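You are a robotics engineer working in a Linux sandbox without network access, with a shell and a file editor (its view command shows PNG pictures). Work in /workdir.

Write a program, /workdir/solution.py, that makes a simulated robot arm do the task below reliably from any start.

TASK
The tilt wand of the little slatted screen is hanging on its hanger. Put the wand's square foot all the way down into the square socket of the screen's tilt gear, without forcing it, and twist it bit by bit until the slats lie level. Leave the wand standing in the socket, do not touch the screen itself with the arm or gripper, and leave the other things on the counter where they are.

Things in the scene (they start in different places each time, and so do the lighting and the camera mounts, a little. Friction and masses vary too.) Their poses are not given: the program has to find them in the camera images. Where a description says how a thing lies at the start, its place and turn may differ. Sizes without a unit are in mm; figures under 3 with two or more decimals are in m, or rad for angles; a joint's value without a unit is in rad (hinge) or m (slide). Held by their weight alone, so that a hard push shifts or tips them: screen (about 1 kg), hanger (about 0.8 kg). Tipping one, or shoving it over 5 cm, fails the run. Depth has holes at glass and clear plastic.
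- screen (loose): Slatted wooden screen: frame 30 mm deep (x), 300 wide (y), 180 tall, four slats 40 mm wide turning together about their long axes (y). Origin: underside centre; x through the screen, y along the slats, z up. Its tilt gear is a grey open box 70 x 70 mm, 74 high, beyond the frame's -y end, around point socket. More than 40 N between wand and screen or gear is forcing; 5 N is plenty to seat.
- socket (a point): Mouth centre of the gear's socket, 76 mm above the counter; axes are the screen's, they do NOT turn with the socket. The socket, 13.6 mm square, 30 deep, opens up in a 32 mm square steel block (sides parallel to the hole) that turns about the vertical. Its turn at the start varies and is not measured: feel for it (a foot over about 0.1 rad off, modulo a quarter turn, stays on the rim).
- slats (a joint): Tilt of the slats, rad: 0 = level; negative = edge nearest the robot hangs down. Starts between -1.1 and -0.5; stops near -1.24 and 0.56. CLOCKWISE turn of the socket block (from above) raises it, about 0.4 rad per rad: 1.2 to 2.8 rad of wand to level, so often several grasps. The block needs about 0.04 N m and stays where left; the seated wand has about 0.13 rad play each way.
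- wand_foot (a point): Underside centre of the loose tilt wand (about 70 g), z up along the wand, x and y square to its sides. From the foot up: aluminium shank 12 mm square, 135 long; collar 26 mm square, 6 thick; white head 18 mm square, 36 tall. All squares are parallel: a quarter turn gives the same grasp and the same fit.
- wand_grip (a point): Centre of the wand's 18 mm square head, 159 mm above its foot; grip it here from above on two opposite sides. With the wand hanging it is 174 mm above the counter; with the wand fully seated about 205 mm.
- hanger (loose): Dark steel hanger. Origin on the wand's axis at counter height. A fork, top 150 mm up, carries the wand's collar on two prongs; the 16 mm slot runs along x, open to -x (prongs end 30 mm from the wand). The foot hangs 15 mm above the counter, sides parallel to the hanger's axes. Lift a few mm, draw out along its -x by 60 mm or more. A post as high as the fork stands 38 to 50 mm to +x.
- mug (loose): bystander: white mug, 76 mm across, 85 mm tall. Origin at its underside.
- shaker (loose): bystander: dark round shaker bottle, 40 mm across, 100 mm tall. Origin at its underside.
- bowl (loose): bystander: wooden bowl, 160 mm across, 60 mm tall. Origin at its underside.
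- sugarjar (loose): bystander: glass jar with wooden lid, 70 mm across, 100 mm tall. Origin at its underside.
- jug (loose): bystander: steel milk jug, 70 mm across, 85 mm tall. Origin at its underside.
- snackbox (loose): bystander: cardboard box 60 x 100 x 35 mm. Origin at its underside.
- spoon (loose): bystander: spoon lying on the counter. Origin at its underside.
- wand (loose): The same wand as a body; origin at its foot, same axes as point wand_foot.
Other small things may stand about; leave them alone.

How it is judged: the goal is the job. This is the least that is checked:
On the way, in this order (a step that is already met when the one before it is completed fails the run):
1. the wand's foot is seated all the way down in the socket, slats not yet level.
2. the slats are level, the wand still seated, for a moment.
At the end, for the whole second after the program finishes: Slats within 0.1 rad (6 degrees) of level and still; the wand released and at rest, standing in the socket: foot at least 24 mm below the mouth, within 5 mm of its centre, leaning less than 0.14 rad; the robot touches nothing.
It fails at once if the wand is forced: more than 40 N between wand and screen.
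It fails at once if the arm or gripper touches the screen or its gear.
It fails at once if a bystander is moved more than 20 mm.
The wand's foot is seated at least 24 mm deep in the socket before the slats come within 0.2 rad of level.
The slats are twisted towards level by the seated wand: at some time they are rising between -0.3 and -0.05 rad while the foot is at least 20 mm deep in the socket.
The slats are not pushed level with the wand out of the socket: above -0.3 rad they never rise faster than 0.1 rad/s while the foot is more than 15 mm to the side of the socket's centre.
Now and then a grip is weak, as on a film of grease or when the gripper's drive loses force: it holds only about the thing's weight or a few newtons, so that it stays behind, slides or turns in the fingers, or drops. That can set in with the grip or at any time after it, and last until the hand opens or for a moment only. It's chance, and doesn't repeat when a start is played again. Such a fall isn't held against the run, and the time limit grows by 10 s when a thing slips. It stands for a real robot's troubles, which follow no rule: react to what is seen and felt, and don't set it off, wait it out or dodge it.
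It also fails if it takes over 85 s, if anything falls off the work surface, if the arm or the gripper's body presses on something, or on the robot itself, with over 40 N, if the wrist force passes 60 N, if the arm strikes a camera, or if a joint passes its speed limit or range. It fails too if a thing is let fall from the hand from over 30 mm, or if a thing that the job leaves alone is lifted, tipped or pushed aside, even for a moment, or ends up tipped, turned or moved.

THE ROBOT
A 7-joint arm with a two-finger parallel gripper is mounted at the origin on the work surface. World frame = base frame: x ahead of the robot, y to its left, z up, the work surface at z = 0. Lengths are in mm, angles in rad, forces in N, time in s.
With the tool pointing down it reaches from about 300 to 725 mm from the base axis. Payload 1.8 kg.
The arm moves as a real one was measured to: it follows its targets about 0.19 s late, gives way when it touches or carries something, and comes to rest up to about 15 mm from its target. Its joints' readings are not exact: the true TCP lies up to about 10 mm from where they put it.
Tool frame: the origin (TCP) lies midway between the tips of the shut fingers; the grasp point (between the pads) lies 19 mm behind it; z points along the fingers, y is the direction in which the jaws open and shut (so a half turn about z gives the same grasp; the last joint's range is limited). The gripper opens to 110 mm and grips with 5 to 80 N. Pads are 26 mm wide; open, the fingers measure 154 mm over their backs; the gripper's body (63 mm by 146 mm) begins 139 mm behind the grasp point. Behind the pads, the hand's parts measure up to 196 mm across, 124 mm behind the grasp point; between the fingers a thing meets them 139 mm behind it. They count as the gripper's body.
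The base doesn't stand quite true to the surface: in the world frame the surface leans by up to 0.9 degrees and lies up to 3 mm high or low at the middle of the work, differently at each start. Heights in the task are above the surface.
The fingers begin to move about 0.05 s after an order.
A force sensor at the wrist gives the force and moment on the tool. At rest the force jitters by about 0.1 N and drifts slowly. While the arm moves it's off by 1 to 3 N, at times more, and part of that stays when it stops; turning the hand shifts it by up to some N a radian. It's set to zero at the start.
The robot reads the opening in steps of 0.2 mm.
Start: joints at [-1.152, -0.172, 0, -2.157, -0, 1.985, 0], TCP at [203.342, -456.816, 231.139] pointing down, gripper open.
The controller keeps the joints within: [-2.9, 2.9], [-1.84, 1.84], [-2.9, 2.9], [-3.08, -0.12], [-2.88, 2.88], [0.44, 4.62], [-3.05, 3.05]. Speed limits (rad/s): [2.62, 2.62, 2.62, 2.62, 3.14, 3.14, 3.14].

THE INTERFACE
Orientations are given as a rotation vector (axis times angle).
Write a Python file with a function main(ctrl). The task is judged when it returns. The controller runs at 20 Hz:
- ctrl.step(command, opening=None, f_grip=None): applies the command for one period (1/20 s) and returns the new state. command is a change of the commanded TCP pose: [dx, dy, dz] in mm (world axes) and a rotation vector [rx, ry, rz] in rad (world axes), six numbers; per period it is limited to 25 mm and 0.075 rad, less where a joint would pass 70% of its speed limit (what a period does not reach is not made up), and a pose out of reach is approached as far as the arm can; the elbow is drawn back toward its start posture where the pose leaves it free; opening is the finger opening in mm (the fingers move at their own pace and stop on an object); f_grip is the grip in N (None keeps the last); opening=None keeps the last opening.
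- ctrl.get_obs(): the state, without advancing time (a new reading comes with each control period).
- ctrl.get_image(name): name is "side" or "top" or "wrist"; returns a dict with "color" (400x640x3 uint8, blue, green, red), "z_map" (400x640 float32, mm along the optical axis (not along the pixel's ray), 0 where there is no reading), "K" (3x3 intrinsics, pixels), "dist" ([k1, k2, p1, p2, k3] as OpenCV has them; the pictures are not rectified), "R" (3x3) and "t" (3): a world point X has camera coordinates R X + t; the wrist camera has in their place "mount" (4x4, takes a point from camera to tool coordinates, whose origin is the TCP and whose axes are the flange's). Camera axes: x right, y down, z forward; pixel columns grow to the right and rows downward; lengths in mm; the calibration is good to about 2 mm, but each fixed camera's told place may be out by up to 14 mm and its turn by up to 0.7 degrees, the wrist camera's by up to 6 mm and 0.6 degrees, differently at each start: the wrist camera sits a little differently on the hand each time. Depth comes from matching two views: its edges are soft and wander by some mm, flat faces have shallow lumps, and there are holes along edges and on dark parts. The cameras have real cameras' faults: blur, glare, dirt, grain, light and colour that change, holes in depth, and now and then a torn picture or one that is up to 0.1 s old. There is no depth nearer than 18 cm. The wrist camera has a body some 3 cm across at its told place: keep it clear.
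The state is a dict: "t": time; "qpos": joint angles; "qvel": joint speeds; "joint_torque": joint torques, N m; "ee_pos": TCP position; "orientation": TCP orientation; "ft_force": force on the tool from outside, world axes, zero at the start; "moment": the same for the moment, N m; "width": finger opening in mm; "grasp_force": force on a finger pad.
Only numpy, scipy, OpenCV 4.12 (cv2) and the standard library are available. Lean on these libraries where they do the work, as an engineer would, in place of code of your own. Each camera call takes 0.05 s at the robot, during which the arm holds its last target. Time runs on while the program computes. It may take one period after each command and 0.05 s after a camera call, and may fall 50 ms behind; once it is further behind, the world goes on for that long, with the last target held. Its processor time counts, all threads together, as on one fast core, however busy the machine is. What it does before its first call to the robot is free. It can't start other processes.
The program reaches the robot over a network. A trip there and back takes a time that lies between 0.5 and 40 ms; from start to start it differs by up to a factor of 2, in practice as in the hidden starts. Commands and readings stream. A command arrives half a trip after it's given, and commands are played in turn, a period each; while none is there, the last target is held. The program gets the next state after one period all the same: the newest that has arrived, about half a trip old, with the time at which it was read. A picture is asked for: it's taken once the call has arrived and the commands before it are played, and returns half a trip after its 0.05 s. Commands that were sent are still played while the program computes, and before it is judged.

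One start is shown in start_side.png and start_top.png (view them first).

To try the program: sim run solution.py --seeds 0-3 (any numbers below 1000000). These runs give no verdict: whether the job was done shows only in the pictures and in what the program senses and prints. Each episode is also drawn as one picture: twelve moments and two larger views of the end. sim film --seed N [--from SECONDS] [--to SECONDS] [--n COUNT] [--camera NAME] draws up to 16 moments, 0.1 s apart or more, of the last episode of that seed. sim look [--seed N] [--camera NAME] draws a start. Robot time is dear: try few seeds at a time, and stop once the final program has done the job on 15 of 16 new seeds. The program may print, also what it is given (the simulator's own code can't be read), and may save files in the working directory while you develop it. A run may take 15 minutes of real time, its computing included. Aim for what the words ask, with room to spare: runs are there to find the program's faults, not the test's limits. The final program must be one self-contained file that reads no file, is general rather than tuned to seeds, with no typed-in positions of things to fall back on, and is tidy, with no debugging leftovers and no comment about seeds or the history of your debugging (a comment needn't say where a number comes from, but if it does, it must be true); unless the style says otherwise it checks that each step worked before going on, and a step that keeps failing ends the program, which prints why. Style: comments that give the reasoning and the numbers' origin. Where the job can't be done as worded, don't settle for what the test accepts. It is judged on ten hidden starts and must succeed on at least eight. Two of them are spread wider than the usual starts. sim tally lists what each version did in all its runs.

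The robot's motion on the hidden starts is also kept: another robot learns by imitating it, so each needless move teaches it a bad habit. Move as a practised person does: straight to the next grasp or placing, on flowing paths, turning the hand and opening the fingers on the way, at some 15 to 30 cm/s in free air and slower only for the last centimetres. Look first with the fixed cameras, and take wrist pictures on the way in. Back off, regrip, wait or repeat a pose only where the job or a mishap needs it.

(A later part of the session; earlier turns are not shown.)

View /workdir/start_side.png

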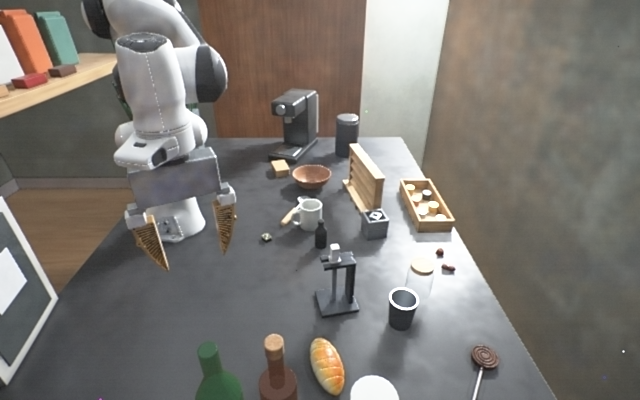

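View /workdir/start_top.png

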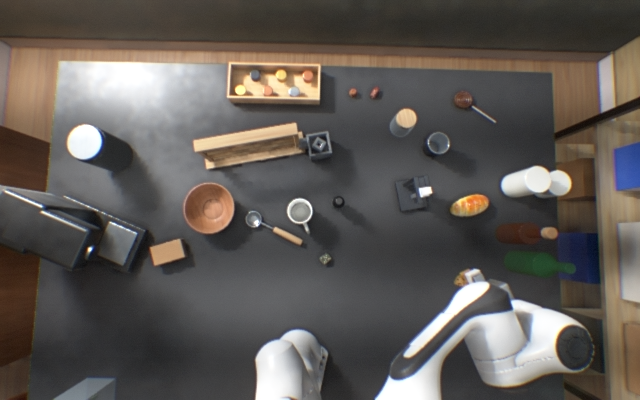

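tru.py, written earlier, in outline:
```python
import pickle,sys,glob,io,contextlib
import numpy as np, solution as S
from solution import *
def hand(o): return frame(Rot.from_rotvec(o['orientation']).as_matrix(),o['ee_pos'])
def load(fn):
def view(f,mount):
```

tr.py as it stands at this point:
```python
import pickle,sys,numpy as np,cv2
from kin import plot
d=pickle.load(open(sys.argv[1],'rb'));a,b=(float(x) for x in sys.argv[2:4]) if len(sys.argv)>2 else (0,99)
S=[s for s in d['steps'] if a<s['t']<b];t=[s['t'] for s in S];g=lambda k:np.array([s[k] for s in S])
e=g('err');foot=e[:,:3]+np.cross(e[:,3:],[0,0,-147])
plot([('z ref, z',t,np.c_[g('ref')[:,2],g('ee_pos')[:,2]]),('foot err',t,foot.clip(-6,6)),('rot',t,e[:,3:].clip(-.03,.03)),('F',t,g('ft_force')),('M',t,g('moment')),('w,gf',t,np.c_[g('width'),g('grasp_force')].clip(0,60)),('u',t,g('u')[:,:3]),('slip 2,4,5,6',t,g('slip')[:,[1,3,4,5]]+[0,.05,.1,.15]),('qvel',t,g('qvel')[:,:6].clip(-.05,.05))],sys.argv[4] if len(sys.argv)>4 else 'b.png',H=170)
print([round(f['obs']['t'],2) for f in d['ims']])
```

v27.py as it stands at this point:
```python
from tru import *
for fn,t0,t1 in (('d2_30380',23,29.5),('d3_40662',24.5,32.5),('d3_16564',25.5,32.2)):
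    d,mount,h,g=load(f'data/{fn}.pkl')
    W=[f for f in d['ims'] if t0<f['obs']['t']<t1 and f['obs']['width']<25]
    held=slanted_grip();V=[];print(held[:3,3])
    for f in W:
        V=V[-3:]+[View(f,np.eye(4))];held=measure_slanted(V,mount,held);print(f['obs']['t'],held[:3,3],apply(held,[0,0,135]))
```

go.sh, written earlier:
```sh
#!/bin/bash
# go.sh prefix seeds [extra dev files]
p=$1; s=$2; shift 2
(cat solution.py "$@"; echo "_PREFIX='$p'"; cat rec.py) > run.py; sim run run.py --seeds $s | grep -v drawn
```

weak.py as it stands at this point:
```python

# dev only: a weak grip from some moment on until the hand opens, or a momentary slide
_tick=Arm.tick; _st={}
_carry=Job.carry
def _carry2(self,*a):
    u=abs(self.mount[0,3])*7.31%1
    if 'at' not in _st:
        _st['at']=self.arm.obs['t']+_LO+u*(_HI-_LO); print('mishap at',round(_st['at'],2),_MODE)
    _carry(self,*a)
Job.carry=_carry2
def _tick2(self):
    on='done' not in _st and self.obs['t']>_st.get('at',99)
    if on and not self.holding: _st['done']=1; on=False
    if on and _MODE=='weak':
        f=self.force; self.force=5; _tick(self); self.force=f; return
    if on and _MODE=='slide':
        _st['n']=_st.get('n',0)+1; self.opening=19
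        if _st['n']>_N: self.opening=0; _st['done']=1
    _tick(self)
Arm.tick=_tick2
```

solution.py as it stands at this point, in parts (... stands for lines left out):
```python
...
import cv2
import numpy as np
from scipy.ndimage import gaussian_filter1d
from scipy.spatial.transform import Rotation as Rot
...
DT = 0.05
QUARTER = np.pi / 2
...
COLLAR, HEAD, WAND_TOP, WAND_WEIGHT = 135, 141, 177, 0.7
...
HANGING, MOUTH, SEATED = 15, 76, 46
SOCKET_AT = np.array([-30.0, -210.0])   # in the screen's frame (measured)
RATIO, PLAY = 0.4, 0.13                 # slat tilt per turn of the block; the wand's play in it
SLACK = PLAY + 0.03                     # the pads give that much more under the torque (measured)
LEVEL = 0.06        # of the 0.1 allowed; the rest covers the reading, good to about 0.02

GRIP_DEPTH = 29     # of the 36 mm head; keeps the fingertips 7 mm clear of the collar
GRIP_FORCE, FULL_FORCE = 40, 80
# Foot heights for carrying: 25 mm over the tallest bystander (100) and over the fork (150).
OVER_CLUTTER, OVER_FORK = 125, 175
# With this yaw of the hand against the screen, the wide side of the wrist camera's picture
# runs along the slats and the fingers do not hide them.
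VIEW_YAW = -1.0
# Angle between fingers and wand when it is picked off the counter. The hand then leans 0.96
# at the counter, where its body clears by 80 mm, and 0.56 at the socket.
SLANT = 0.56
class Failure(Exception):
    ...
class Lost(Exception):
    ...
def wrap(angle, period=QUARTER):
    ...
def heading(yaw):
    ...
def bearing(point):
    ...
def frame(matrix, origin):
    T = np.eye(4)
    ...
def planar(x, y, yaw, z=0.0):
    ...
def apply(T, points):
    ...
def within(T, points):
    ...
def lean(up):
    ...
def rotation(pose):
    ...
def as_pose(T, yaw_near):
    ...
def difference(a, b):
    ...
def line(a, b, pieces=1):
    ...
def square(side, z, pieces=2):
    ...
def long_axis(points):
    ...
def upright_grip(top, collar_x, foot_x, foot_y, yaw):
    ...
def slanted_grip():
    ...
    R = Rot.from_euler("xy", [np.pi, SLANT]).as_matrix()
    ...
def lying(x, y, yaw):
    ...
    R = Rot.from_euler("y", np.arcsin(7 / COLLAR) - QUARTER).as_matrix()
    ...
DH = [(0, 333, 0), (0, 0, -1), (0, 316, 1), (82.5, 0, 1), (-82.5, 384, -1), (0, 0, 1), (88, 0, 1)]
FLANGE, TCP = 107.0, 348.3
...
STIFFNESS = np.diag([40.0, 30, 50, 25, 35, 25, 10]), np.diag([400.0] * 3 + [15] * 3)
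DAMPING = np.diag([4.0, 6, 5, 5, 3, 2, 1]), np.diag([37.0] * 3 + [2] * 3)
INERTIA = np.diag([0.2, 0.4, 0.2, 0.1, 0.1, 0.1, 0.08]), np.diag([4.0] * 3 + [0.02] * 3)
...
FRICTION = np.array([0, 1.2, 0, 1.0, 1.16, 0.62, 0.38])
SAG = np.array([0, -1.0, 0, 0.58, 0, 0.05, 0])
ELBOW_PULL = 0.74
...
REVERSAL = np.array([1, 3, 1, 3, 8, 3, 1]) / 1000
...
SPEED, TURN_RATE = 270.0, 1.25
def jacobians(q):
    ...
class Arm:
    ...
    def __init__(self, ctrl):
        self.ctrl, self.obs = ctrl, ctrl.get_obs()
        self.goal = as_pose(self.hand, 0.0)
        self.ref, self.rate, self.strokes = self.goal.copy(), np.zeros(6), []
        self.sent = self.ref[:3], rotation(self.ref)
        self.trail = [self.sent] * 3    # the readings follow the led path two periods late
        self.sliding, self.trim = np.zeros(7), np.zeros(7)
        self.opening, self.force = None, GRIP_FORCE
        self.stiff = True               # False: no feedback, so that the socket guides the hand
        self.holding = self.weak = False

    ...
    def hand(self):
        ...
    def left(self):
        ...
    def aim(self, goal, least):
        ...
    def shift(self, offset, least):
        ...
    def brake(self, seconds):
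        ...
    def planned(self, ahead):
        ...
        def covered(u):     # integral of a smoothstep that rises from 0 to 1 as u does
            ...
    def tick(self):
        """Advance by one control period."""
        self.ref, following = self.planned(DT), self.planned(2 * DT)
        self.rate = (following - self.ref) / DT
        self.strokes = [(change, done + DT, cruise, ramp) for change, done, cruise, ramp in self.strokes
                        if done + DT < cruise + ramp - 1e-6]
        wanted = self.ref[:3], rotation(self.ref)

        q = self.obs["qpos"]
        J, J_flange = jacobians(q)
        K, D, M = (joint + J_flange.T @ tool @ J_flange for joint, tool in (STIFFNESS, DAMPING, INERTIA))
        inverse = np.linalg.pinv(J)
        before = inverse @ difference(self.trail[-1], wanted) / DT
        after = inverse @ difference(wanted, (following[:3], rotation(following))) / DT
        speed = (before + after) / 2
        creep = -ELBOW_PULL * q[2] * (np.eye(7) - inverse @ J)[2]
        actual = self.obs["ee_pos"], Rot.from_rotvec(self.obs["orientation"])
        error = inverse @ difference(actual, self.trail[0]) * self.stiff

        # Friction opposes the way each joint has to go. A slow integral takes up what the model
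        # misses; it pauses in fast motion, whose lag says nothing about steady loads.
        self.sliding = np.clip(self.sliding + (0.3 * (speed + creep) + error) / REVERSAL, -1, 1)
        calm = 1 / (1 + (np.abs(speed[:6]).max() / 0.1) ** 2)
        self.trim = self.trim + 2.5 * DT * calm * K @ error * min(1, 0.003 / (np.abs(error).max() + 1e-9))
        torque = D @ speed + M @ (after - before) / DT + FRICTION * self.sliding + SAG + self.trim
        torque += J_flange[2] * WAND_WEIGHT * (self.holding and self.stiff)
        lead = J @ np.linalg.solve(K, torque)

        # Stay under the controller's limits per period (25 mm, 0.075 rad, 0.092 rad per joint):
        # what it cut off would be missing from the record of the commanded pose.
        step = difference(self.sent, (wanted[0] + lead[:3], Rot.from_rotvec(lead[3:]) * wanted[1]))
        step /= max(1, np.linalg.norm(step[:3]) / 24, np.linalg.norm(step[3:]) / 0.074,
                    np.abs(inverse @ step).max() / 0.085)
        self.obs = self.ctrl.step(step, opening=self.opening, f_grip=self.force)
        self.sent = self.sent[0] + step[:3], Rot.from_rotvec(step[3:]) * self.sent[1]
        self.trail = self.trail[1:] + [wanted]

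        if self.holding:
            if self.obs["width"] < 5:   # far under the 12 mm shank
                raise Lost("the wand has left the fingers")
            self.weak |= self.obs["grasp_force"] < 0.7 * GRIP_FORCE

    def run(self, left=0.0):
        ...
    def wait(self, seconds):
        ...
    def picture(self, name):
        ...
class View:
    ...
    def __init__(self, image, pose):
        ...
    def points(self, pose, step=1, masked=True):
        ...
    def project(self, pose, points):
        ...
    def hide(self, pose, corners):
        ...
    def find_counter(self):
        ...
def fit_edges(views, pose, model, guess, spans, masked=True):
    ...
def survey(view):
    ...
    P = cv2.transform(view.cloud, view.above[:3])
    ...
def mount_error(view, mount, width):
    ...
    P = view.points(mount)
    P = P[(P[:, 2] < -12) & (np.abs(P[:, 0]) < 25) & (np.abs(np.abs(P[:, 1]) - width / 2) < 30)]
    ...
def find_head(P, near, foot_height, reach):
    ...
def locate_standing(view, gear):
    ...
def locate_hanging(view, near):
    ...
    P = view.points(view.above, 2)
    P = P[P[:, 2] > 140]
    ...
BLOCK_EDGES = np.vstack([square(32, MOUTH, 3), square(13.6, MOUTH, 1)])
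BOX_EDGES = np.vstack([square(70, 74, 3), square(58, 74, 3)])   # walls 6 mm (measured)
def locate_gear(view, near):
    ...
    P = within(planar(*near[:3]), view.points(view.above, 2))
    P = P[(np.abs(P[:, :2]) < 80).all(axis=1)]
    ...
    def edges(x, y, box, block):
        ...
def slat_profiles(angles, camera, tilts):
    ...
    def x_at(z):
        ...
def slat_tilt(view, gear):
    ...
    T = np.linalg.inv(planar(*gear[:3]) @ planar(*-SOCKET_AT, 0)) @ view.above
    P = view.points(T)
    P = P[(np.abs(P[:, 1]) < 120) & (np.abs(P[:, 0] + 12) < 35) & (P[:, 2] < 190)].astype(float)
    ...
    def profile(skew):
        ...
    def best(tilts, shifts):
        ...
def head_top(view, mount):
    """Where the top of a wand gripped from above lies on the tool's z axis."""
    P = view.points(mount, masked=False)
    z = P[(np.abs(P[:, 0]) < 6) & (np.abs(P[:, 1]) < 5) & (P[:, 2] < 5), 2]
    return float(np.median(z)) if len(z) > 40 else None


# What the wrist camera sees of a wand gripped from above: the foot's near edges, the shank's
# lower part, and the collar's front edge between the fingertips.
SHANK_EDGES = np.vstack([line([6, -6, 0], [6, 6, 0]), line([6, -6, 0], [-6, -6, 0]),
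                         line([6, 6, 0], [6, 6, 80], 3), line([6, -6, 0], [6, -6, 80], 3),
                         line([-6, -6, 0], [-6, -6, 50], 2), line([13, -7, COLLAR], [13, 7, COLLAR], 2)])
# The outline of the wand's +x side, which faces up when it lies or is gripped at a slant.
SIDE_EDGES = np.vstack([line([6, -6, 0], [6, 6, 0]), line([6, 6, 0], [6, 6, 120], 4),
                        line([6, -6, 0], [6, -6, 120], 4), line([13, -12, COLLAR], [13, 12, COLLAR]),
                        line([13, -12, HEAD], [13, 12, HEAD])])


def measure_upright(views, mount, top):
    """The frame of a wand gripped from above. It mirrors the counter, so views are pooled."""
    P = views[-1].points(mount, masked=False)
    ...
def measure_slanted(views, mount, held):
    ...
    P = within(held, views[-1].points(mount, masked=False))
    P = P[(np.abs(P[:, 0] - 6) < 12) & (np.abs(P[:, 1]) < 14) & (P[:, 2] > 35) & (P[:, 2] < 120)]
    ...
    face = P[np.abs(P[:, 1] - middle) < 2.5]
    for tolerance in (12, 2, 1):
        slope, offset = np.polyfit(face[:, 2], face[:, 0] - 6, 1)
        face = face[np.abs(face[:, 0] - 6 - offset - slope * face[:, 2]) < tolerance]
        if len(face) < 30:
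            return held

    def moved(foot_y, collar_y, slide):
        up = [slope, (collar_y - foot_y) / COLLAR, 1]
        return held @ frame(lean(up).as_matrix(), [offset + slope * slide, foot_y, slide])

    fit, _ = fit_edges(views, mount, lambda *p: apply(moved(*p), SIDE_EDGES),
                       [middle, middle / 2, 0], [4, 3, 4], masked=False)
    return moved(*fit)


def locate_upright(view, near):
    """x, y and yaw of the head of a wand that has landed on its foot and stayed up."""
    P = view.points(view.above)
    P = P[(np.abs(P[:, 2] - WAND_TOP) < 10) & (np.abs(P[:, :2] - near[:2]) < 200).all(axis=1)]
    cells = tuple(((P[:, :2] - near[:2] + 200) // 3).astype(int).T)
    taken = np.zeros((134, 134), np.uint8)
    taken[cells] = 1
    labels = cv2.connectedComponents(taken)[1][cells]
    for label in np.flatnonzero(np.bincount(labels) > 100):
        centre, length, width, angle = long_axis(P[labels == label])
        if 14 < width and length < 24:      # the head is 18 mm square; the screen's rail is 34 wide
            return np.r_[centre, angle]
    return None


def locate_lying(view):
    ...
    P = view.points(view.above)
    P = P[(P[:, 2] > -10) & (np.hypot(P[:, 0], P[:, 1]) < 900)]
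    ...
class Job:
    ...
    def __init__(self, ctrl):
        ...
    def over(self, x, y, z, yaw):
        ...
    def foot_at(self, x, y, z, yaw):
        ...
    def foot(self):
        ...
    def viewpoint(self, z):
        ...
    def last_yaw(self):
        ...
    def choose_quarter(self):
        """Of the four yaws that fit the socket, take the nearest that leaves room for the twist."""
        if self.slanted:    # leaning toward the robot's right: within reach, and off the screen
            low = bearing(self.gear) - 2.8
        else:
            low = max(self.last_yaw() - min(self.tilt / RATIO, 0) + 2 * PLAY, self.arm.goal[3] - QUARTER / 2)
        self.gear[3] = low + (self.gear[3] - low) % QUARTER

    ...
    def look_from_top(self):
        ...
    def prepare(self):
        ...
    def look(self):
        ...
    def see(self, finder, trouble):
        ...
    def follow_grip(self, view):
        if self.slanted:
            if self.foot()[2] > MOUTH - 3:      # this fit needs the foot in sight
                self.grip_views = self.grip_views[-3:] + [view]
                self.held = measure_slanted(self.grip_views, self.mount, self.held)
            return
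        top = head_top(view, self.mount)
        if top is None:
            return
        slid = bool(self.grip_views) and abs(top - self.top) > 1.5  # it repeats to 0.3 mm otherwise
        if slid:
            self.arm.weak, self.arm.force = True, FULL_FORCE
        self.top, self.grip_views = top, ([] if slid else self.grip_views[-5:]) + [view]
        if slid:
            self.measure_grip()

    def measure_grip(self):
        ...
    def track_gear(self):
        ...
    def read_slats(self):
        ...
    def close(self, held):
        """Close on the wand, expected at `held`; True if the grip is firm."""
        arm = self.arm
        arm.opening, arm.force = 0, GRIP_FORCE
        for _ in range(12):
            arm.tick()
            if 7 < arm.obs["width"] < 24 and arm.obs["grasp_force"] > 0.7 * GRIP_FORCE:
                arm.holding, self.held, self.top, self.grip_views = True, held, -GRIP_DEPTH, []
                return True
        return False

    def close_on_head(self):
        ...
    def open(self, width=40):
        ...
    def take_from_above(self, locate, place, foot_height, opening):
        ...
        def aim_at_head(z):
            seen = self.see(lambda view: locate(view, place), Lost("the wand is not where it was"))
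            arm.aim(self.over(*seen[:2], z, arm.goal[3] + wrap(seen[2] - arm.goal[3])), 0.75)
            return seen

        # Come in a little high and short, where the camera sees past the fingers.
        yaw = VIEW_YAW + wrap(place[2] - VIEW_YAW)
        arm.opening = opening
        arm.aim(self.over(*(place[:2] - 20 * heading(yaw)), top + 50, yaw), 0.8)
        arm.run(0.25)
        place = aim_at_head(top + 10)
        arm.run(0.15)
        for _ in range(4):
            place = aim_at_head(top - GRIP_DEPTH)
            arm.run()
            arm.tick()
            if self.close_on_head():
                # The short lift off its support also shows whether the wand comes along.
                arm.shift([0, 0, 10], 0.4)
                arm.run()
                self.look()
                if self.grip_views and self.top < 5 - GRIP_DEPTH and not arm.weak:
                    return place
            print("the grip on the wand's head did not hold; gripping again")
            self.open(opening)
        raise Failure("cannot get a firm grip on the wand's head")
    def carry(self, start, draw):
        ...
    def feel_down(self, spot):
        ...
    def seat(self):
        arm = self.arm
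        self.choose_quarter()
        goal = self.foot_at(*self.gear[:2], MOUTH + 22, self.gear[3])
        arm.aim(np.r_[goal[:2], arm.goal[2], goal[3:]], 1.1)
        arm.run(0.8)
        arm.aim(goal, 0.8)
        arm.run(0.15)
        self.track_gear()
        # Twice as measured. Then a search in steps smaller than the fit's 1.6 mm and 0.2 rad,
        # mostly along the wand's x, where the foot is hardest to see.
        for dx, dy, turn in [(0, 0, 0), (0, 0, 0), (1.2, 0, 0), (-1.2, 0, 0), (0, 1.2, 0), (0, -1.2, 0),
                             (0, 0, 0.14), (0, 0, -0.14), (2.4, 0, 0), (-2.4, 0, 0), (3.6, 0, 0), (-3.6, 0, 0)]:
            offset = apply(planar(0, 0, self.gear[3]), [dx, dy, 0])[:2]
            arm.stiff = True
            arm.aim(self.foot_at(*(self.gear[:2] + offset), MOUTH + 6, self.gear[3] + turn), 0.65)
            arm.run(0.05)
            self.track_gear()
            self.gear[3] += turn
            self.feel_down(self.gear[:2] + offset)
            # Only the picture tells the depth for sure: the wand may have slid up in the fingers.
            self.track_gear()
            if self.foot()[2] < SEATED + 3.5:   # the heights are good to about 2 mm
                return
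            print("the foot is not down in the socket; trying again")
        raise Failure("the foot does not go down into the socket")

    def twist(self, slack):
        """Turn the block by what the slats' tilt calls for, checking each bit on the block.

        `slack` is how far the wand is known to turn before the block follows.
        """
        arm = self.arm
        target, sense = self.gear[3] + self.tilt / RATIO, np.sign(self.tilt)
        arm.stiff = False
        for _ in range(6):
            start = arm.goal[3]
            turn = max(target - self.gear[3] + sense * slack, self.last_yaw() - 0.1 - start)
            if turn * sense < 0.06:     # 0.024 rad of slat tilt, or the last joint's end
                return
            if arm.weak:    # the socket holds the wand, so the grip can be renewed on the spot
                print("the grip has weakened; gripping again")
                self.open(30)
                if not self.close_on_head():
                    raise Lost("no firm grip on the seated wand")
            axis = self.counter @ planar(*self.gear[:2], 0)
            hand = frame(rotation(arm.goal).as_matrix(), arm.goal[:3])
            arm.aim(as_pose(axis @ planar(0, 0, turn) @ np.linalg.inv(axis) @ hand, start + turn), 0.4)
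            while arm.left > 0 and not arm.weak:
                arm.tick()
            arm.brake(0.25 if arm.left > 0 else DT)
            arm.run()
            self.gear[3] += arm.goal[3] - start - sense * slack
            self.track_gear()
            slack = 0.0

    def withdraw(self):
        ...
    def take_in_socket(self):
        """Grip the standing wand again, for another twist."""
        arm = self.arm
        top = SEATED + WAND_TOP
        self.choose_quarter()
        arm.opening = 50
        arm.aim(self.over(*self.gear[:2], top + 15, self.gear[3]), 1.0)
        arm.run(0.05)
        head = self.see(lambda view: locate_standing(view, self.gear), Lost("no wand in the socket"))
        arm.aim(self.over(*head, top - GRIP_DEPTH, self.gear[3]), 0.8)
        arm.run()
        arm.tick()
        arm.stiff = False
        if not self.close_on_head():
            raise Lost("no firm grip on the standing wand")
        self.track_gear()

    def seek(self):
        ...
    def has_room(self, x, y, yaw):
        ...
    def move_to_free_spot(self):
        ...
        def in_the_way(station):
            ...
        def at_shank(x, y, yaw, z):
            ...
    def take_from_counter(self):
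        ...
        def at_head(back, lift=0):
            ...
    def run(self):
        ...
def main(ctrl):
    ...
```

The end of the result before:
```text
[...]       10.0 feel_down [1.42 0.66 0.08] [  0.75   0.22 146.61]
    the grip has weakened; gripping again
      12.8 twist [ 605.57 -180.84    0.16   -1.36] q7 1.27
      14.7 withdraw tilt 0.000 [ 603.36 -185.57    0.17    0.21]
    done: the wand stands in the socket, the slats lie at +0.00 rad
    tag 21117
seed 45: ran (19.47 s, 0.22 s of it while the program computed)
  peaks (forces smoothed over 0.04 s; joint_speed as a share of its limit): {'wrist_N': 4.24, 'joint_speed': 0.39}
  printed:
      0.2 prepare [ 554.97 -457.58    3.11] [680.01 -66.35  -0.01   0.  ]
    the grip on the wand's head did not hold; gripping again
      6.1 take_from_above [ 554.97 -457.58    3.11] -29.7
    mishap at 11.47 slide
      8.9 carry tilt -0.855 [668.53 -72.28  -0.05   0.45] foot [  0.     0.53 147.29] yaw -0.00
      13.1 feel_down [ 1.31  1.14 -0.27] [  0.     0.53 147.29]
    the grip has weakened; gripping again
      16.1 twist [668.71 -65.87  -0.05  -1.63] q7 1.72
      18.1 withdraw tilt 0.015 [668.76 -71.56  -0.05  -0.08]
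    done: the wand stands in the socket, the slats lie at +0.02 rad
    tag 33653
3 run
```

```bash
cd /workdir && export OMP_NUM_THREADS=1; cat > ev2.py <<'E'
import pickle,sys,glob,numpy as np
for pat in sys.argv[1:]:
  for fn in sorted(glob.glob(pat)):
    if not fn.endswith('pkl'): continue
    try: S=pickle.load(open(fn,'rb'))['steps']
    except Exception: continue
    o=[];last=None
    for s in S:
        k=(s['opening']==0 and s['width']<22, round(s['grasp_force']/4))
        if k!=last and k[0]: o.append('%.2f:%.0f/%.1f'%(s['t'],s['grasp_force'],s['width']))
        last=k
    print(fn[5:-4],*o[:22])
E
python3 ev2.py 'data/w2_33653*' 'data/d4_09745*' 'data/d1_33155*' 'data/d2_65219*' 'data/n1_06766*' 'data/n1_32369*'
```

```text
w2_33653 3.77:40/15.8 3.92:32/15.6 3.97:22/16.1 5.58:40/15.3 11.57:15/16.5 11.67:40/15.3 13.55:35/15.8 13.60:40/15.3
d4_09745 3.61:40/15.8 3.76:17/16.3 3.81:8/17.3 5.42:40/15.1 7.28:0/20.0 13.20:0/15.1 13.25:40/8.2 23.96:31/15.1 24.01:40/13.3 38.53:43/15.6 38.66:40/15.3
d1_33155 3.38:40/15.8 3.58:23/16.1 3.63:21/16.3 5.20:40/15.3 6.04:0/20.0 6.14:40/8.4 9.53:55/4.7
d2_65219 3.75:40/15.8 3.95:12/16.8 4.00:9/17.3 5.59:40/15.3 5.89:0/20.0 5.99:40/14.6 7.43:40/15.3
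n1_06766 3.85:40/15.8 4.05:15/16.8 4.10:12/17.0 5.67:40/15.3
n1_32369 3.67:40/15.8
```

```bash
cd /workdir && python3 - <<'E'
s=open('solution.py').read()
def rep(a,b):
    global s
    assert s.count(a)==1,(s.count(a),a)
    s=s.replace(a,b)
rep('''        """Of the four yaws that fit the socket, take the nearest that leaves room for the twist."""
''','''        """Of the four yaws that fit the socket, take one that leaves the last joint room to twist.

        Best is a twist centred on the present yaw: the hand then turns least on its way in and out.
        """
''')
rep('''            low = max(self.last_yaw() - min(self.tilt / RATIO, 0) + 2 * PLAY, self.arm.goal[3] - QUARTER / 2)
''','''            twist = max(-self.tilt / RATIO, 0)
            low = max(self.last_yaw() + twist + 2 * PLAY, self.arm.goal[3] + (twist - QUARTER) / 2)
''')
rep('''                    return place
            print("the grip''','''                    return place
                arm.shift([0, 0, np.clip(self.top + GRIP_DEPTH, 0, 10) - 10], 0.3)  # set it down again
                arm.run()
            print("the grip''')
open('solution.py','w').write(s)
E
sed -i 's/self.opening=19/self.opening=20/' weak.py; echo "_LO,_HI,_MODE,_N=1.0,5.5,'slide',2" > m2.py; ./go.sh w3 43-46 weak.py m2.py;  OMP_NUM_THREADS=1 python3 ev2.py 'data/w3*'
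```

```text
seed 43: ran (26.14 s, 0.07 s of it while the program computed)
  peaks (forces smoothed over 0.04 s; joint_speed as a share of its limit): {'wrist_N': 28.04, 'joint_speed': 0.38}
  printed:
      0.2 prepare [ 427.98 -447.7     2.53] [ 630.36 -124.35    0.15    0.  ]
    the grip on the wand's head did not hold; gripping again
      5.7 take_from_above [ 427.98 -447.7     2.53] -29.4
    mishap at 6.75 slide
      8.5 carry tilt -0.920 [ 636.38 -147.22    0.1    -0.72] foot [ -6.38  -1.2  140.88] yaw 0.17
      11.9 feel_down [11.9  -3.23 54.34] [  0.75   3.45 143.98]
    the foot is not down in the socket; trying again
      13.1 feel_down [10.58 -2.05 54.76] [  0.88   4.12 143.62]
    the foot is not down in the socket; trying again
      14.3 feel_down [12.15  0.3  56.77] [ -5.     3.   141.38]
    the foot is not down in the socket; trying again
      15.4 feel_down [12.85 -2.13 54.1 ] [ -8.57   2.17 143.98]
    the foot is not down in the socket; trying again
      16.7 feel_down [11.71 -1.16 55.41] [ -9.07   3.15 142.56]
    the foot is not down in the socket; trying again
      17.8 feel_down [10.11 -4.02 55.26] [ -9.07   3.15 142.56]
    the foot is not down in the socket; trying again
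      19.0 feel_down [10.02 -4.69 55.11] [ -9.07   3.15 142.56]
    the foot is not down in the socket; trying again
      20.2 feel_down [ 9.92 -2.74 55.17] [ -9.07   3.15 142.56]
    the foot is not down in the socket; trying again
      21.2 feel_down [12.52  0.31 55.18] [ -9.07   3.15 142.56]
    the foot is not down in the socket; trying again
      22.4 feel_down [ 8.2  -5.55 54.67] [ -9.07   3.15 142.56]
    the foot is not down in the socket; trying again
      23.4 feel_down [11.45 -1.26 54.89] [ -9.07   3.15 142.56]
    the foot is not down in the socket; trying again
      24.7 feel_down [10.19 -6.87 54.5 ] [ -9.07   3.15 142.56]
    the foot is not down in the socket; trying again
    stopped: the foot does not go down into the socket
    tag 40894
seed 44: ran (42.78 s, 0.18 s of it while the program computed)
  peaks (forces smoothed over 0.04 s; joint_speed as a share of its limit): {'wrist_N': 3.35, 'joint_speed': 0.5}
  printed:
      0.1 prepare [ 497.69 -352.87    3.11] [ 611.45 -170.11    0.19    0.  ]
      4.0 take_from_above [ 497.69 -352.87    3.11] -30.2
    mishap at 6.67 slide
      6.3 carry tilt -0.510 [ 602.39 -187.66    0.16   -0.07] foot [  0.75   0.22 146.61] yaw 0.02
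    the wand has left the fingers; looking for it
      9.1 seek [ 545.61 -116.19   -2.24]
      18.9 move_to_free_spot [210.72 328.17  -0.9 ]
      29.1 take_from_counter [211.76 331.93  -0.89] [ 75.98   2.36 129.27] [ 601.91 -177.08    0.16   -0.11]
      32.4 feel_down [0.61 0.69 0.29] [ 76.64   2.62 129.73]
      34.6 withdraw tilt -0.550 [ 603.82 -185.89    0.16   -0.08]
    the slats lie at -0.55 rad; twisting on
      39.4 twist [ 605.97 -180.75    0.16   -1.44] q7 1.36
      41.4 withdraw tilt 0.035 [ 604.15 -185.4     0.16    0.11]
    done: the wand stands in the socket, the slats lie at +0.04 rad
    tag 21117
seed 45: ran (24.7 s, 0.23 s of it while the program computed)
  peaks (forces smoothed over 0.04 s; joint_speed as a share of its limit): {'wrist_N': 1.96, 'joint_speed': 0.43}
  printed:
      0.1 prepare [ 554.97 -457.58    3.11] [680.01 -66.35  -0.01   0.  ]
    the grip on the wand's head did not hold; gripping again
      6.2 take_from_above [ 554.97 -457.58    3.11] -29.3
    mishap at 9.02 slide
      9.3 carry tilt -0.860 [668.58 -72.05  -0.05   0.47] foot [  0.     0.75 148.01] yaw -0.02
    the wand has left the fingers; looking for it
    stopped: the wand is not on the hanger or in the socket, nor upright or flat on the counter
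    tag 33653
seed 46: ran (52.28 s, 0.17 s of it while the program computed)
  peaks (forces smoothed over 0.04 s; joint_speed as a share of its limit): {'wrist_N': 6.85, 'joint_speed': 0.5}
  printed:
      0.1 prepare [ 506.62 -376.44    3.06] [ 667.92 -238.89    0.03    0.  ]
      4.0 take_from_above [ 506.62 -376.44    3.06] -29.9
    mishap at 5.56 slide
    the wand has left the fingers; looking for it
      7.5 seek [ 380.61 -285.64    0.18]
      17.4 move_to_free_spot [ 195.05 -383.22   -2.6 ]
      26.8 take_from_counter [ 196.41 -385.24   -2.58] [ 67.43   0.27 135.82] [ 666.88 -247.36    0.02    0.01]
      29.3 feel_down [-0.18  1.86 30.2 ] [ 66.77  -0.33 134.88]
    the foot is not down in the socket; trying again
      31.5 feel_down [3.13 0.6  4.34] [ 65.09   0.2  131.52]
    the foot is not down in the socket; trying again
      33.8 feel_down [ 2.18 -0.75  5.03] [ 64.95   0.44 131.6 ]
    the foot is not down in the socket; trying again
      36.0 feel_down [ 3.26 -1.04  4.89] [ 65.17   0.08 131.68]
    the foot is not down in the socket; trying again
      38.3 feel_down [ 2.16 -2.07  4.76] [ 65.42  -1.37 131.55]
    the foot is not down in the socket; trying again
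      40.5 feel_down [ 2.2  -0.18  4.85] [ 65.5   -1.42 131.51]
    the foot is not down in the socket; trying again
      41.8 feel_down [-1.46 -1.84 35.23] [ 62.68  -1.64 132.35]
    the foot is not down in the socket; trying again
      43.2 feel_down [-1.36 -2.59 30.55] [ 66.89  -0.06 135.13]
    the foot is not down in the socket; trying again
      44.5 feel_down [-3.09 -0.66 30.8 ] [ 66.63   0.02 134.71]
    the foot is not down in the socket; trying again
      46.6 feel_down [5.04 0.28 5.72] [ 67.42   0.6  128.93]
    the foot is not down in the socket; trying again
      48.7 feel_down [-0.01 -1.21  5.17] [ 64.64  -0.34 131.56]
    the foot is not down in the socket; trying again
      50.8 feel_down [ 5.7  -0.99  6.  ] [ 64.2   -0.74 130.95]
    the foot is not down in the socket; trying again
    stopped: the foot does not go down into the socket
    tag 34328
4 run
w3_21117 3.52:40/15.8 6.85:0/19.0 13.22:0/17.8 13.28:40/9.6 23.78:2/17.8 23.83:40/15.6 36.92:2/17.8 36.97:40/15.8
w3_33653 3.66:40/15.8 3.86:17/16.5 5.77:40/15.3 9.27:0/19.8
w3_34328 3.52:40/15.8 5.77:0/19.0 11.57:0/17.8 11.62:40/9.6 22.17:2/17.8 22.22:40/15.6 22.37:30/14.8 22.42:11/16.5 22.47:10/16.5 22.62:43/14.8 22.67:40/14.1
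w3_40894 3.12:40/15.8 3.27:22/16.1 3.33:9/17.3 5.25:40/15.3 6.92:0/18.8 7.02:40/11.9 7.46:80/8.9
```

```bash
cd /workdir && export OMP_NUM_THREADS=1; cat > v29.py <<'E'
from tru import *
d,mount,h,g=load('data/w3_40894.pkl')
W=[f for f in d['ims'] if 5.5<f['obs']['t']<12.2];out=[];zs=[]
for f in W:
    v=View(f,np.eye(4));P=v.points(mount,masked=False);z=P[(np.abs(P[:,0])<6)&(np.abs(P[:,1])<5)&(P[:,2]<30),2]
    print(round(f['obs']['t'],2),f['obs']['width'],f['obs']['grasp_force'],head_top(v,mount),len(z),np.percentile(z,[5,25,50,75,95]) if len(z) else '')
    out.append(cv2.resize(f['color'][110:330,230:350],None,fx=2,fy=2,interpolation=cv2.INTER_CUBIC))
    zs.append(cv2.resize(cv2.applyColorMap(np.uint8(np.clip((cv2.transform(v.cloud,mount[:3])[110:330,230:350,2]+50)*2.5,0,255)),cv2.COLORMAP_JET),None,fx=2,fy=2,interpolation=0))
cv2.imwrite('a.png',np.vstack([np.hstack(out[:8]),np.hstack(zs[:8])]))
E
python3 v29.py; python3 tr.py data/w3_40894.pkl 6 13.5 b.png
```

```text
5.73 15.314 39.99972517247443 -29.436662673950195 341 [-35.602 -29.913 -29.437 -28.91  -28.284]
6.62 15.314 39.999706583967054 -29.479379653930664 355 [-35.83  -30.077 -29.479 -28.978 -28.323]
7.41 11.361999999999998 39.99218322336674 -9.474719047546387 241 [-42.227 -17.051  -9.475  -8.639  -7.755]
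8.04 5.927999999999999 79.99028949765489 -34.88828659057617 110 [-47.084 -41.79  -34.888 -26.857 -16.3  ]
8.22 5.927999999999999 79.99042304931208 -33.747596740722656 97 [-46.239 -41.858 -33.748 -24.784 -15.1  ]
8.41 5.927999999999999 79.99030772829428 -36.11939239501953 108 [-46.892 -42.518 -36.119 -28.802 -16.959]
10.55 6.175 80.00243604183197 -33.016510009765625 124 [-46.418 -40.203 -33.017 -24.328 -13.094]
11.23 6.669 80.00449866056442 -34.286231994628906 145 [-46.825 -42.152 -34.286 -23.804 -14.177]
11.97 6.669 80.04582345485687 -35.3291130065918 202 [-47.342 -42.078 -35.329 -26.821 -13.704]
[0.07, 0.16, 1.39, 2.08, 3.61, 4.2, 5.73, 6.62, 7.41, 8.04, 8.22, 8.41, 10.55, 11.23, 11.97, 12.65, 13.14, 13.82, 14.36, 15.05, 15.53, 16.22, 16.75, 17.44, 17.93, 18.61, 19.1, 19.78, 20.27, 20.95]
```

View /workdir/a.png

View /workdir/b.png

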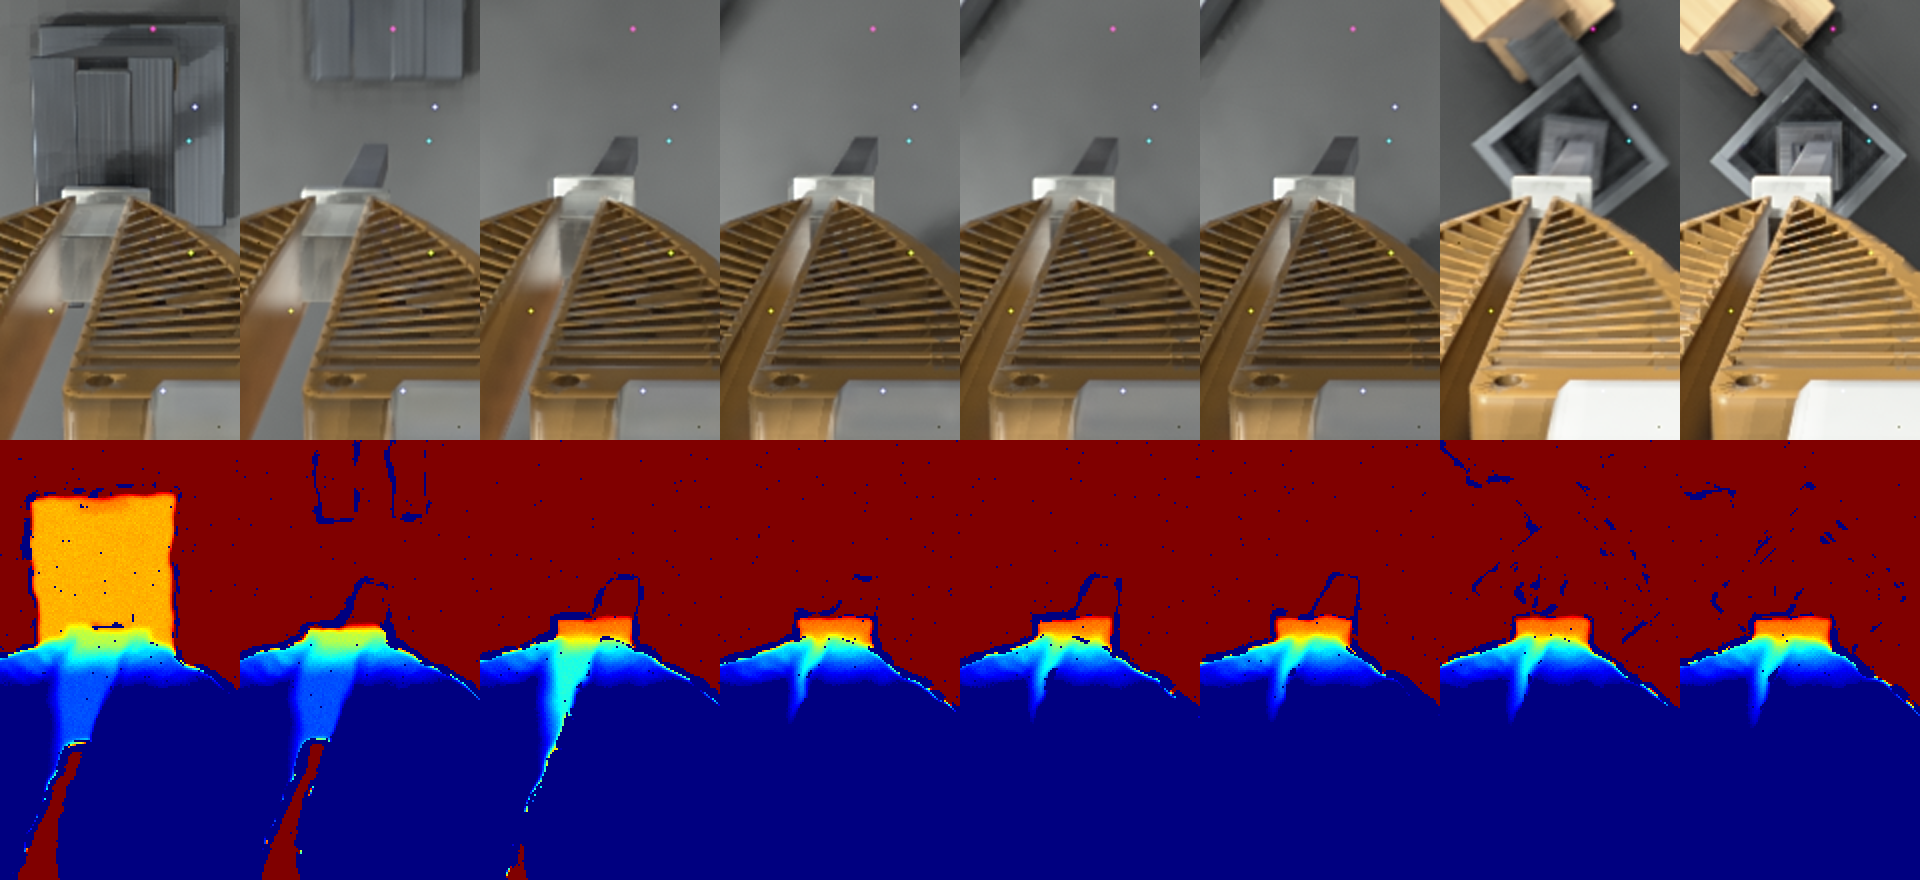

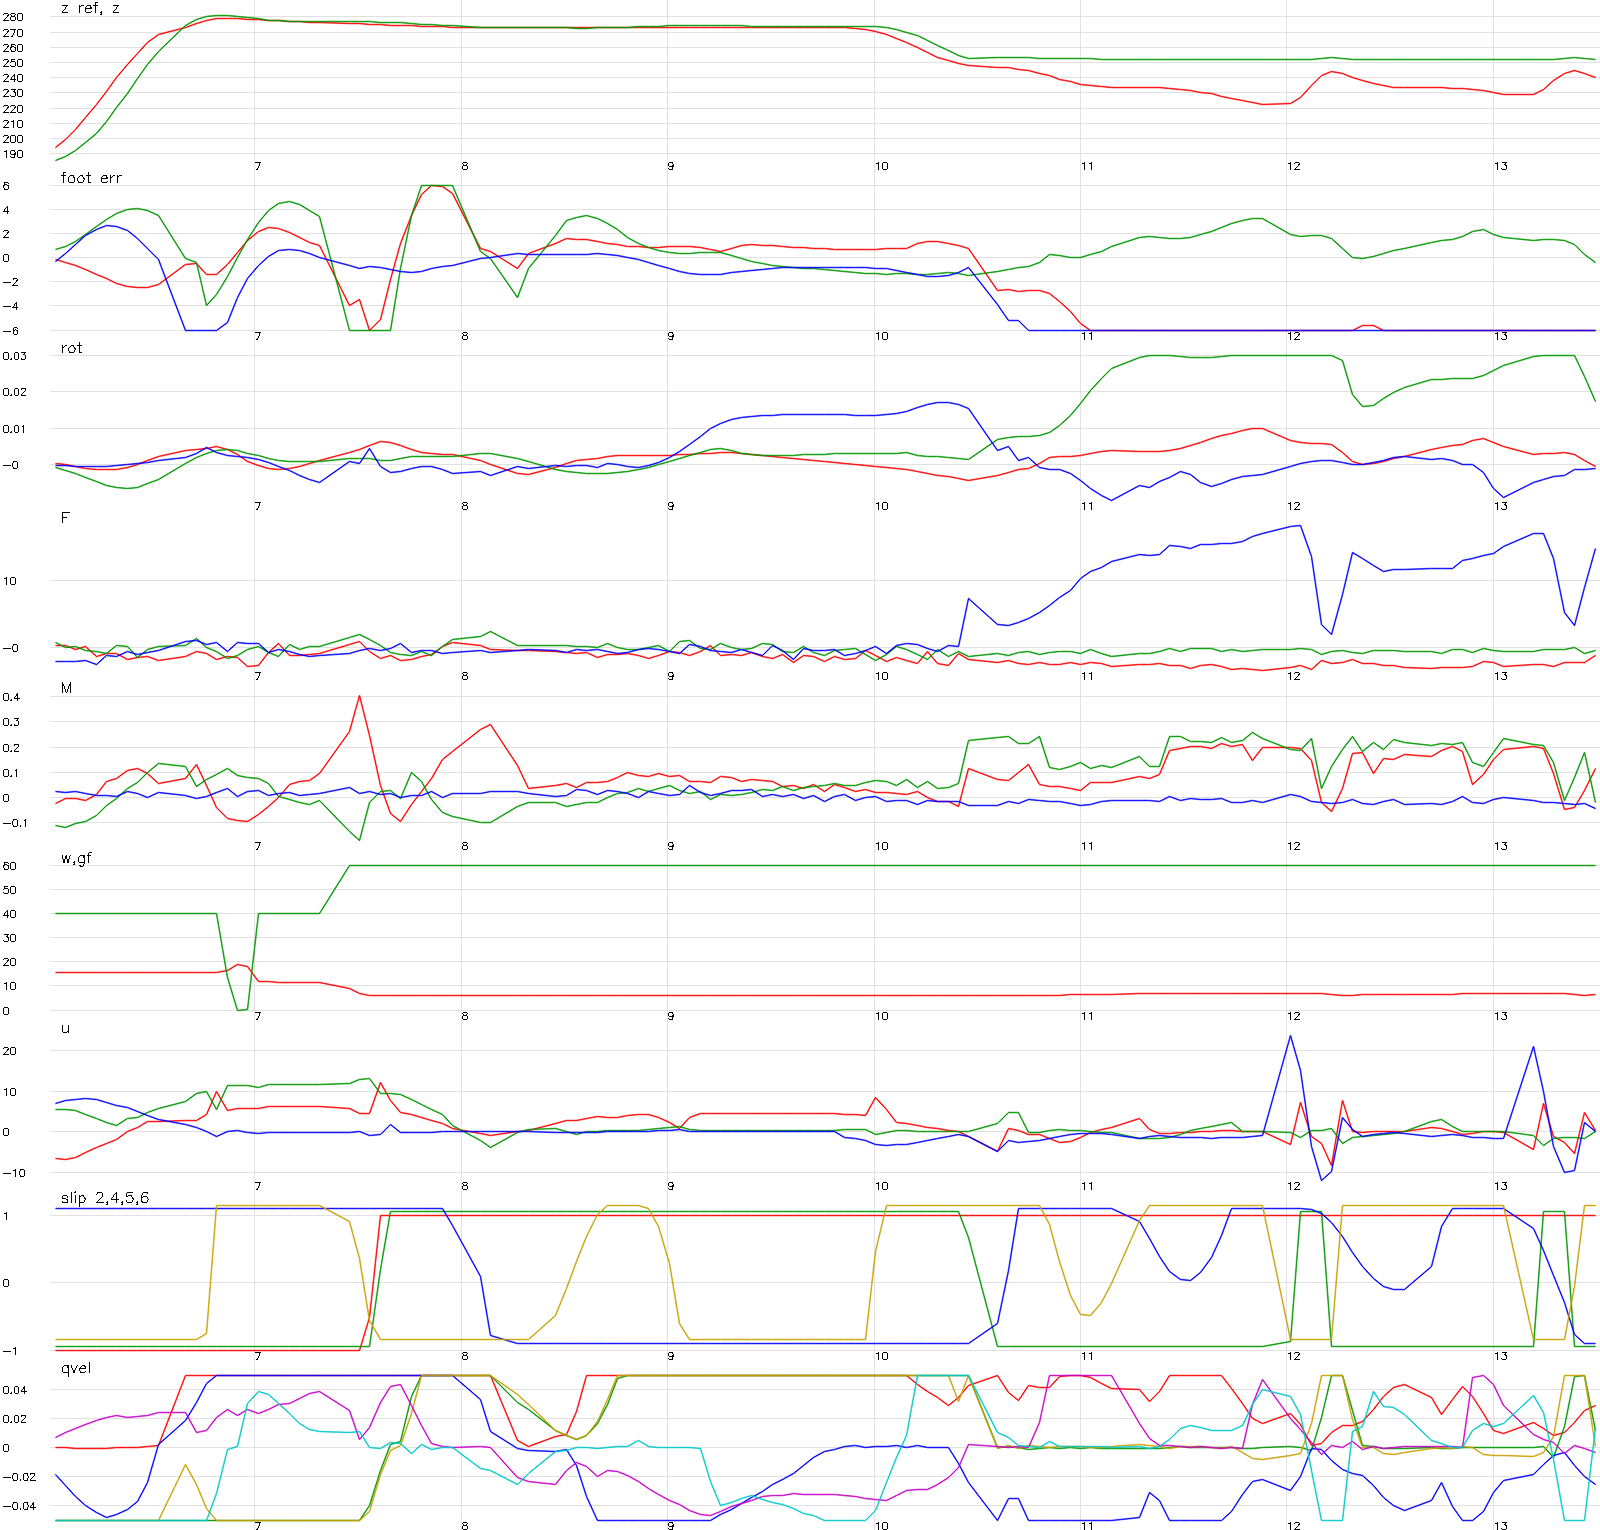

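```bash
cd /workdir && python3 - <<'E'
s=open('solution.py').read()
def rep(a,b):
    global s
    assert s.count(a)==1,(s.count(a),a)
    s=s.replace(a,b)
rep('''    z = P[(np.abs(P[:, 0]) < 6) & (np.abs(P[:, 1]) < 5) & (P[:, 2] < 5), 2]
    return float(np.median(z)) if len(z) > 40 else None
''','''    x, y, z = P[:, 0], np.abs(P[:, 1]), P[:, 2]
    # When it has slid far down, the fingers close over the top, but the collar comes into sight.
    for seen in (z[(np.abs(x) < 6) & (y < 5) & (z < 5)],
                 z[(np.abs(x - 6) < 14) & (y < 12) & (np.abs(z - 28) < 10)] - (WAND_TOP - HEAD)):
        face = max((seen[np.abs(seen - level) < 1] for level in seen[::5]), key=len, default=[])
        if len(face) > 50:      # a level face, unlike the fingers' sides
            return float(np.median(face))
    return None
''')
rep("GRIP_FORCE, FULL_FORCE = 40, 80\n","GRIP_FORCE = 40     # firm; at 80 the fingers bend so far that they can hide the head\n")
rep('''        self.opening, self.force = None, GRIP_FORCE
''','''        self.opening = None
''')
rep("f_grip=self.force","f_grip=GRIP_FORCE")
rep("arm.opening, arm.force = 0, GRIP_FORCE","arm.opening = 0")
rep('''        slid = bool(self.grip_views) and abs(top - self.top) > 1.5  # it repeats to 0.3 mm otherwise
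        if slid:
            self.arm.weak, self.arm.force = True, FULL_FORCE
        self.top, self.grip_views = top, ([] if slid else self.grip_views[-5:]) + [view]
        if slid:
            self.measure_grip()
''','''        slide, self.top = top - self.top, top
        self.grip_views = self.grip_views[-5:] + [view]
        if abs(slide) > (1.5 if len(self.grip_views) > 1 else 5):   # it repeats to 0.3 mm otherwise
            self.arm.weak, self.grip_views = True, [view]
            self.measure_grip()
''')
rep('''        # misses; it pauses in fast motion, whose lag says nothing about steady loads.
''','''        # misses; it pauses in fast motion, whose lag says nothing about steady loads, and in contact.
''')
rep('''        calm = 1 / (1 + (np.abs(speed[:6]).max() / 0.1) ** 2)
''','''        calm = (self.obs["ft_force"][2] < 6) / (1 + (np.abs(speed[:6]).max() / 0.1) ** 2)
''')
rep('''                if self.grip_views and self.top < 5 - GRIP_DEPTH and not arm.weak:
''','''                if self.grip_views and not arm.weak:
''')
rep('''            arm.run(0.05)
            self.track_gear()
            self.gear[3] += turn
''','''            arm.run(0.05)
            self.track_gear()
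            if self.foot()[2] < MOUTH + 1.5:
                print("the wand has slid down in the fingers; lining it up again")
                continue
            self.gear[3] += turn
''')
rep('''                self.open(30)
                if not self.close_on_head():
''','''                self.open(30)
                if abs(self.top + GRIP_DEPTH) > 3:
                    arm.shift([0, 0, -GRIP_DEPTH - self.top], 0.5)
                    arm.run()
                if not self.close_on_head():
''')
a=s.index("    def moved(foot_y, collar_y, slide):");b=s.index("def locate_upright")
s=s[:a]+'''    def moved(foot_y, collar_y):    # along the wand the grasp itself is good to 2 mm
        up = [slope, (collar_y - foot_y) / COLLAR, 1]
        return held @ frame(lean(up).as_matrix(), [offset, foot_y, 0])

    fit, _ = fit_edges(views, mount, lambda *p: apply(moved(*p), SIDE_EDGES),
                       [middle, middle / 2], [4, 3], masked=False)
    return moved(*fit)


'''+s[b:]
rep('''line([13, -12, COLLAR], [13, 12, COLLAR]),
                        line([13, -12, HEAD], [13, 12, HEAD])])''','''line([13, -12, COLLAR], [13, 12, COLLAR])])''')
open('solution.py','w').write(s)
E
export OMP_NUM_THREADS=1; python3 v29.py; python3 v27.py; cat > v30.py <<'E'
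from tru import *
import time
for fn in sorted(glob.glob('data/w[123]*.pkl')+glob.glob('data/n1*.pkl')+glob.glob('data/d[34]*.pkl')):
    d,mount,h,g=load(fn);o=[]
    for f in d['ims']:
        if f['name']=='wrist' and f['obs']['width']<19 and f['obs']['t']<16:
            v=View(f,np.eye(4));t=time.time();z=head_top(v,mount);t=time.time()-t;o.append('-' if z is None else '%.1f'%z)
    print(fn,*o,'%.0f ms'%(t*1e3))
E
python3 v30.py
```

```text
5.73 15.314 39.99972517247443 -29.28124237060547 341 [-35.602 -29.913 -29.437 -28.91  -28.284]
6.62 15.314 39.999706583967054 -29.360916137695312 355 [-35.83  -30.077 -29.479 -28.978 -28.323]
7.41 11.361999999999998 39.99218322336674 -8.852953910827637 241 [-42.227 -17.051  -9.475  -8.639  -7.755]
8.04 5.927999999999999 79.99028949765489 -8.556428909301758 110 [-47.084 -41.79  -34.888 -26.857 -16.3  ]
8.22 5.927999999999999 79.99042304931208 -8.541200637817383 97 [-46.239 -41.858 -33.748 -24.784 -15.1  ]
8.41 5.927999999999999 79.99030772829428 -8.847421646118164 108 [-46.892 -42.518 -36.119 -28.802 -16.959]
10.55 6.175 80.00243604183197 -8.652939796447754 124 [-46.418 -40.203 -33.017 -24.328 -13.094]
11.23 6.669 80.00449866056442 -8.668216705322266 145 [-46.825 -42.152 -34.286 -23.804 -14.177]
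11.97 6.669 80.04582345485687 -8.983308792114258 202 [-47.342 -42.078 -35.329 -26.821 -13.704]
[ 79.469   0.    129.58 ]
23.6333 [ 78.272   2.018 130.33 ] [ 6.333  0.581 16.103]
25.275 [ 78.14    2.058 130.413] [ 6.197  0.843 16.186]
26.3167 [ 77.663   1.913 130.715] [ 6.468  1.057 16.017]
27.0167 [ 77.966   2.148 130.525] [ 6.58   0.746 15.952]
28.9083 [ 79.67    2.426 129.46 ] [ 6.437  0.828 16.061]
[ 79.469   0.    129.58 ]
27.0 [ 77.214   2.398 130.994] [ 7.182  0.485 15.595]
28.05 [ 77.275   2.329 130.957] [ 7.1    0.508 15.645]
28.7417 [ 77.266   2.441 130.961] [ 7.157  0.421 15.612]
30.0833 [ 78.574   2.799 130.16 ] [ 7.024  0.457 15.705]
30.775 [ 77.507   2.571 130.832] [ 7.198  0.629 15.602]
32.025 [ 77.713   3.099 130.697] [ 7.259  0.464 15.57 ]
[ 79.469   0.    129.58 ]
26.3083 [ 67.154   0.742 137.301] [ 4.582  0.657 17.677]
28.15 [ 66.839   0.871 137.465] [ 4.371  0.236 17.789]
29.1833 [ 67.245   1.041 137.253] [ 4.012  0.164 17.981]
29.8667 [ 66.769   1.195 137.504] [ 4.67   0.212 17.638]
31.8083 [ 71.014   2.752 135.292] [ 5.3    0.12  17.394]
data/d3_09745.pkl -29.5 -29.5 - 5 ms
data/d3_16564.pkl -29.8 -29.8 -29.8 -29.8 5 ms
data/d3_29657.pkl -30.8 -30.8 -31.0 -30.8 -30.9 6 ms
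data/d3_40662.pkl -30.5 -30.5 5 ms
data/d4_09745.pkl -29.4 -29.0 -29.0 - 5 ms
data/d4_14287.pkl -29.5 -29.7 -29.6 - -10.2 5 ms
data/d4_29657.pkl -30.8 -30.8 -31.0 -30.8 -30.9 -30.9 -31.0 -30.9 -30.9 -30.9 -30.8 -30.9 5 ms
data/n1_06766.pkl -29.5 -29.9 -29.9 -29.8 -29.9 -29.9 -29.8 -29.8 -29.9 -30.0 6 ms
data/n1_31298.pkl -29.3 -29.4 -29.5 -29.6 -29.5 -29.5 -29.4 -29.5 -29.4 5 ms
data/n1_32369.pkl -30.3 -30.2 -30.2 -30.3 -30.3 -30.2 -30.3 -30.1 -30.2 6 ms
data/n1_58848.pkl -29.1 -29.3 -29.4 -29.3 -29.4 -29.3 -29.2 -29.4 -29.3 5 ms
data/w1_23088.pkl -30.4 -30.5 -30.5 -30.5 -30.5 -30.5 -30.4 -30.5 -31.4 6 ms
data/w1_29711.pkl -30.4 -30.4 -30.4 -30.5 -30.5 -30.3 -30.4 -30.4 -30.5 -31.6 5 ms
data/w1_70346.pkl -28.7 -28.8 -28.6 -28.6 -28.8 -28.7 -28.7 -28.7 -28.6 -28.7 -28.7 6 ms
data/w2_21117.pkl -30.1 -30.2 -30.0 -30.3 -30.2 -30.1 -30.2 -30.0 -31.0 -31.1 5 ms
data/w2_33653.pkl -30.3 -29.5 -29.6 -29.7 -29.5 -29.6 -29.6 -29.4 -29.7 7 ms
data/w2_40894.pkl -30.9 -30.9 -30.7 -30.9 -30.8 -30.7 -30.8 -30.9 -32.0 5 ms
data/w3_21117.pkl -30.1 -30.2 -30.0 -30.3 -30.2 3 ms
data/w3_33653.pkl -30.1 -29.2 -29.1 -29.2 -29.1 -29.2 4 ms
data/w3_34328.pkl -29.8 -29.8 -29.9 4 ms
data/w3_40894.pkl -30.8 -29.3 -29.4 -8.9 -8.6 -8.5 -8.8 -8.7 -8.7 -9.0 -9.0 -8.6 -9.2 -8.6 -8.1 - 4 ms
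```

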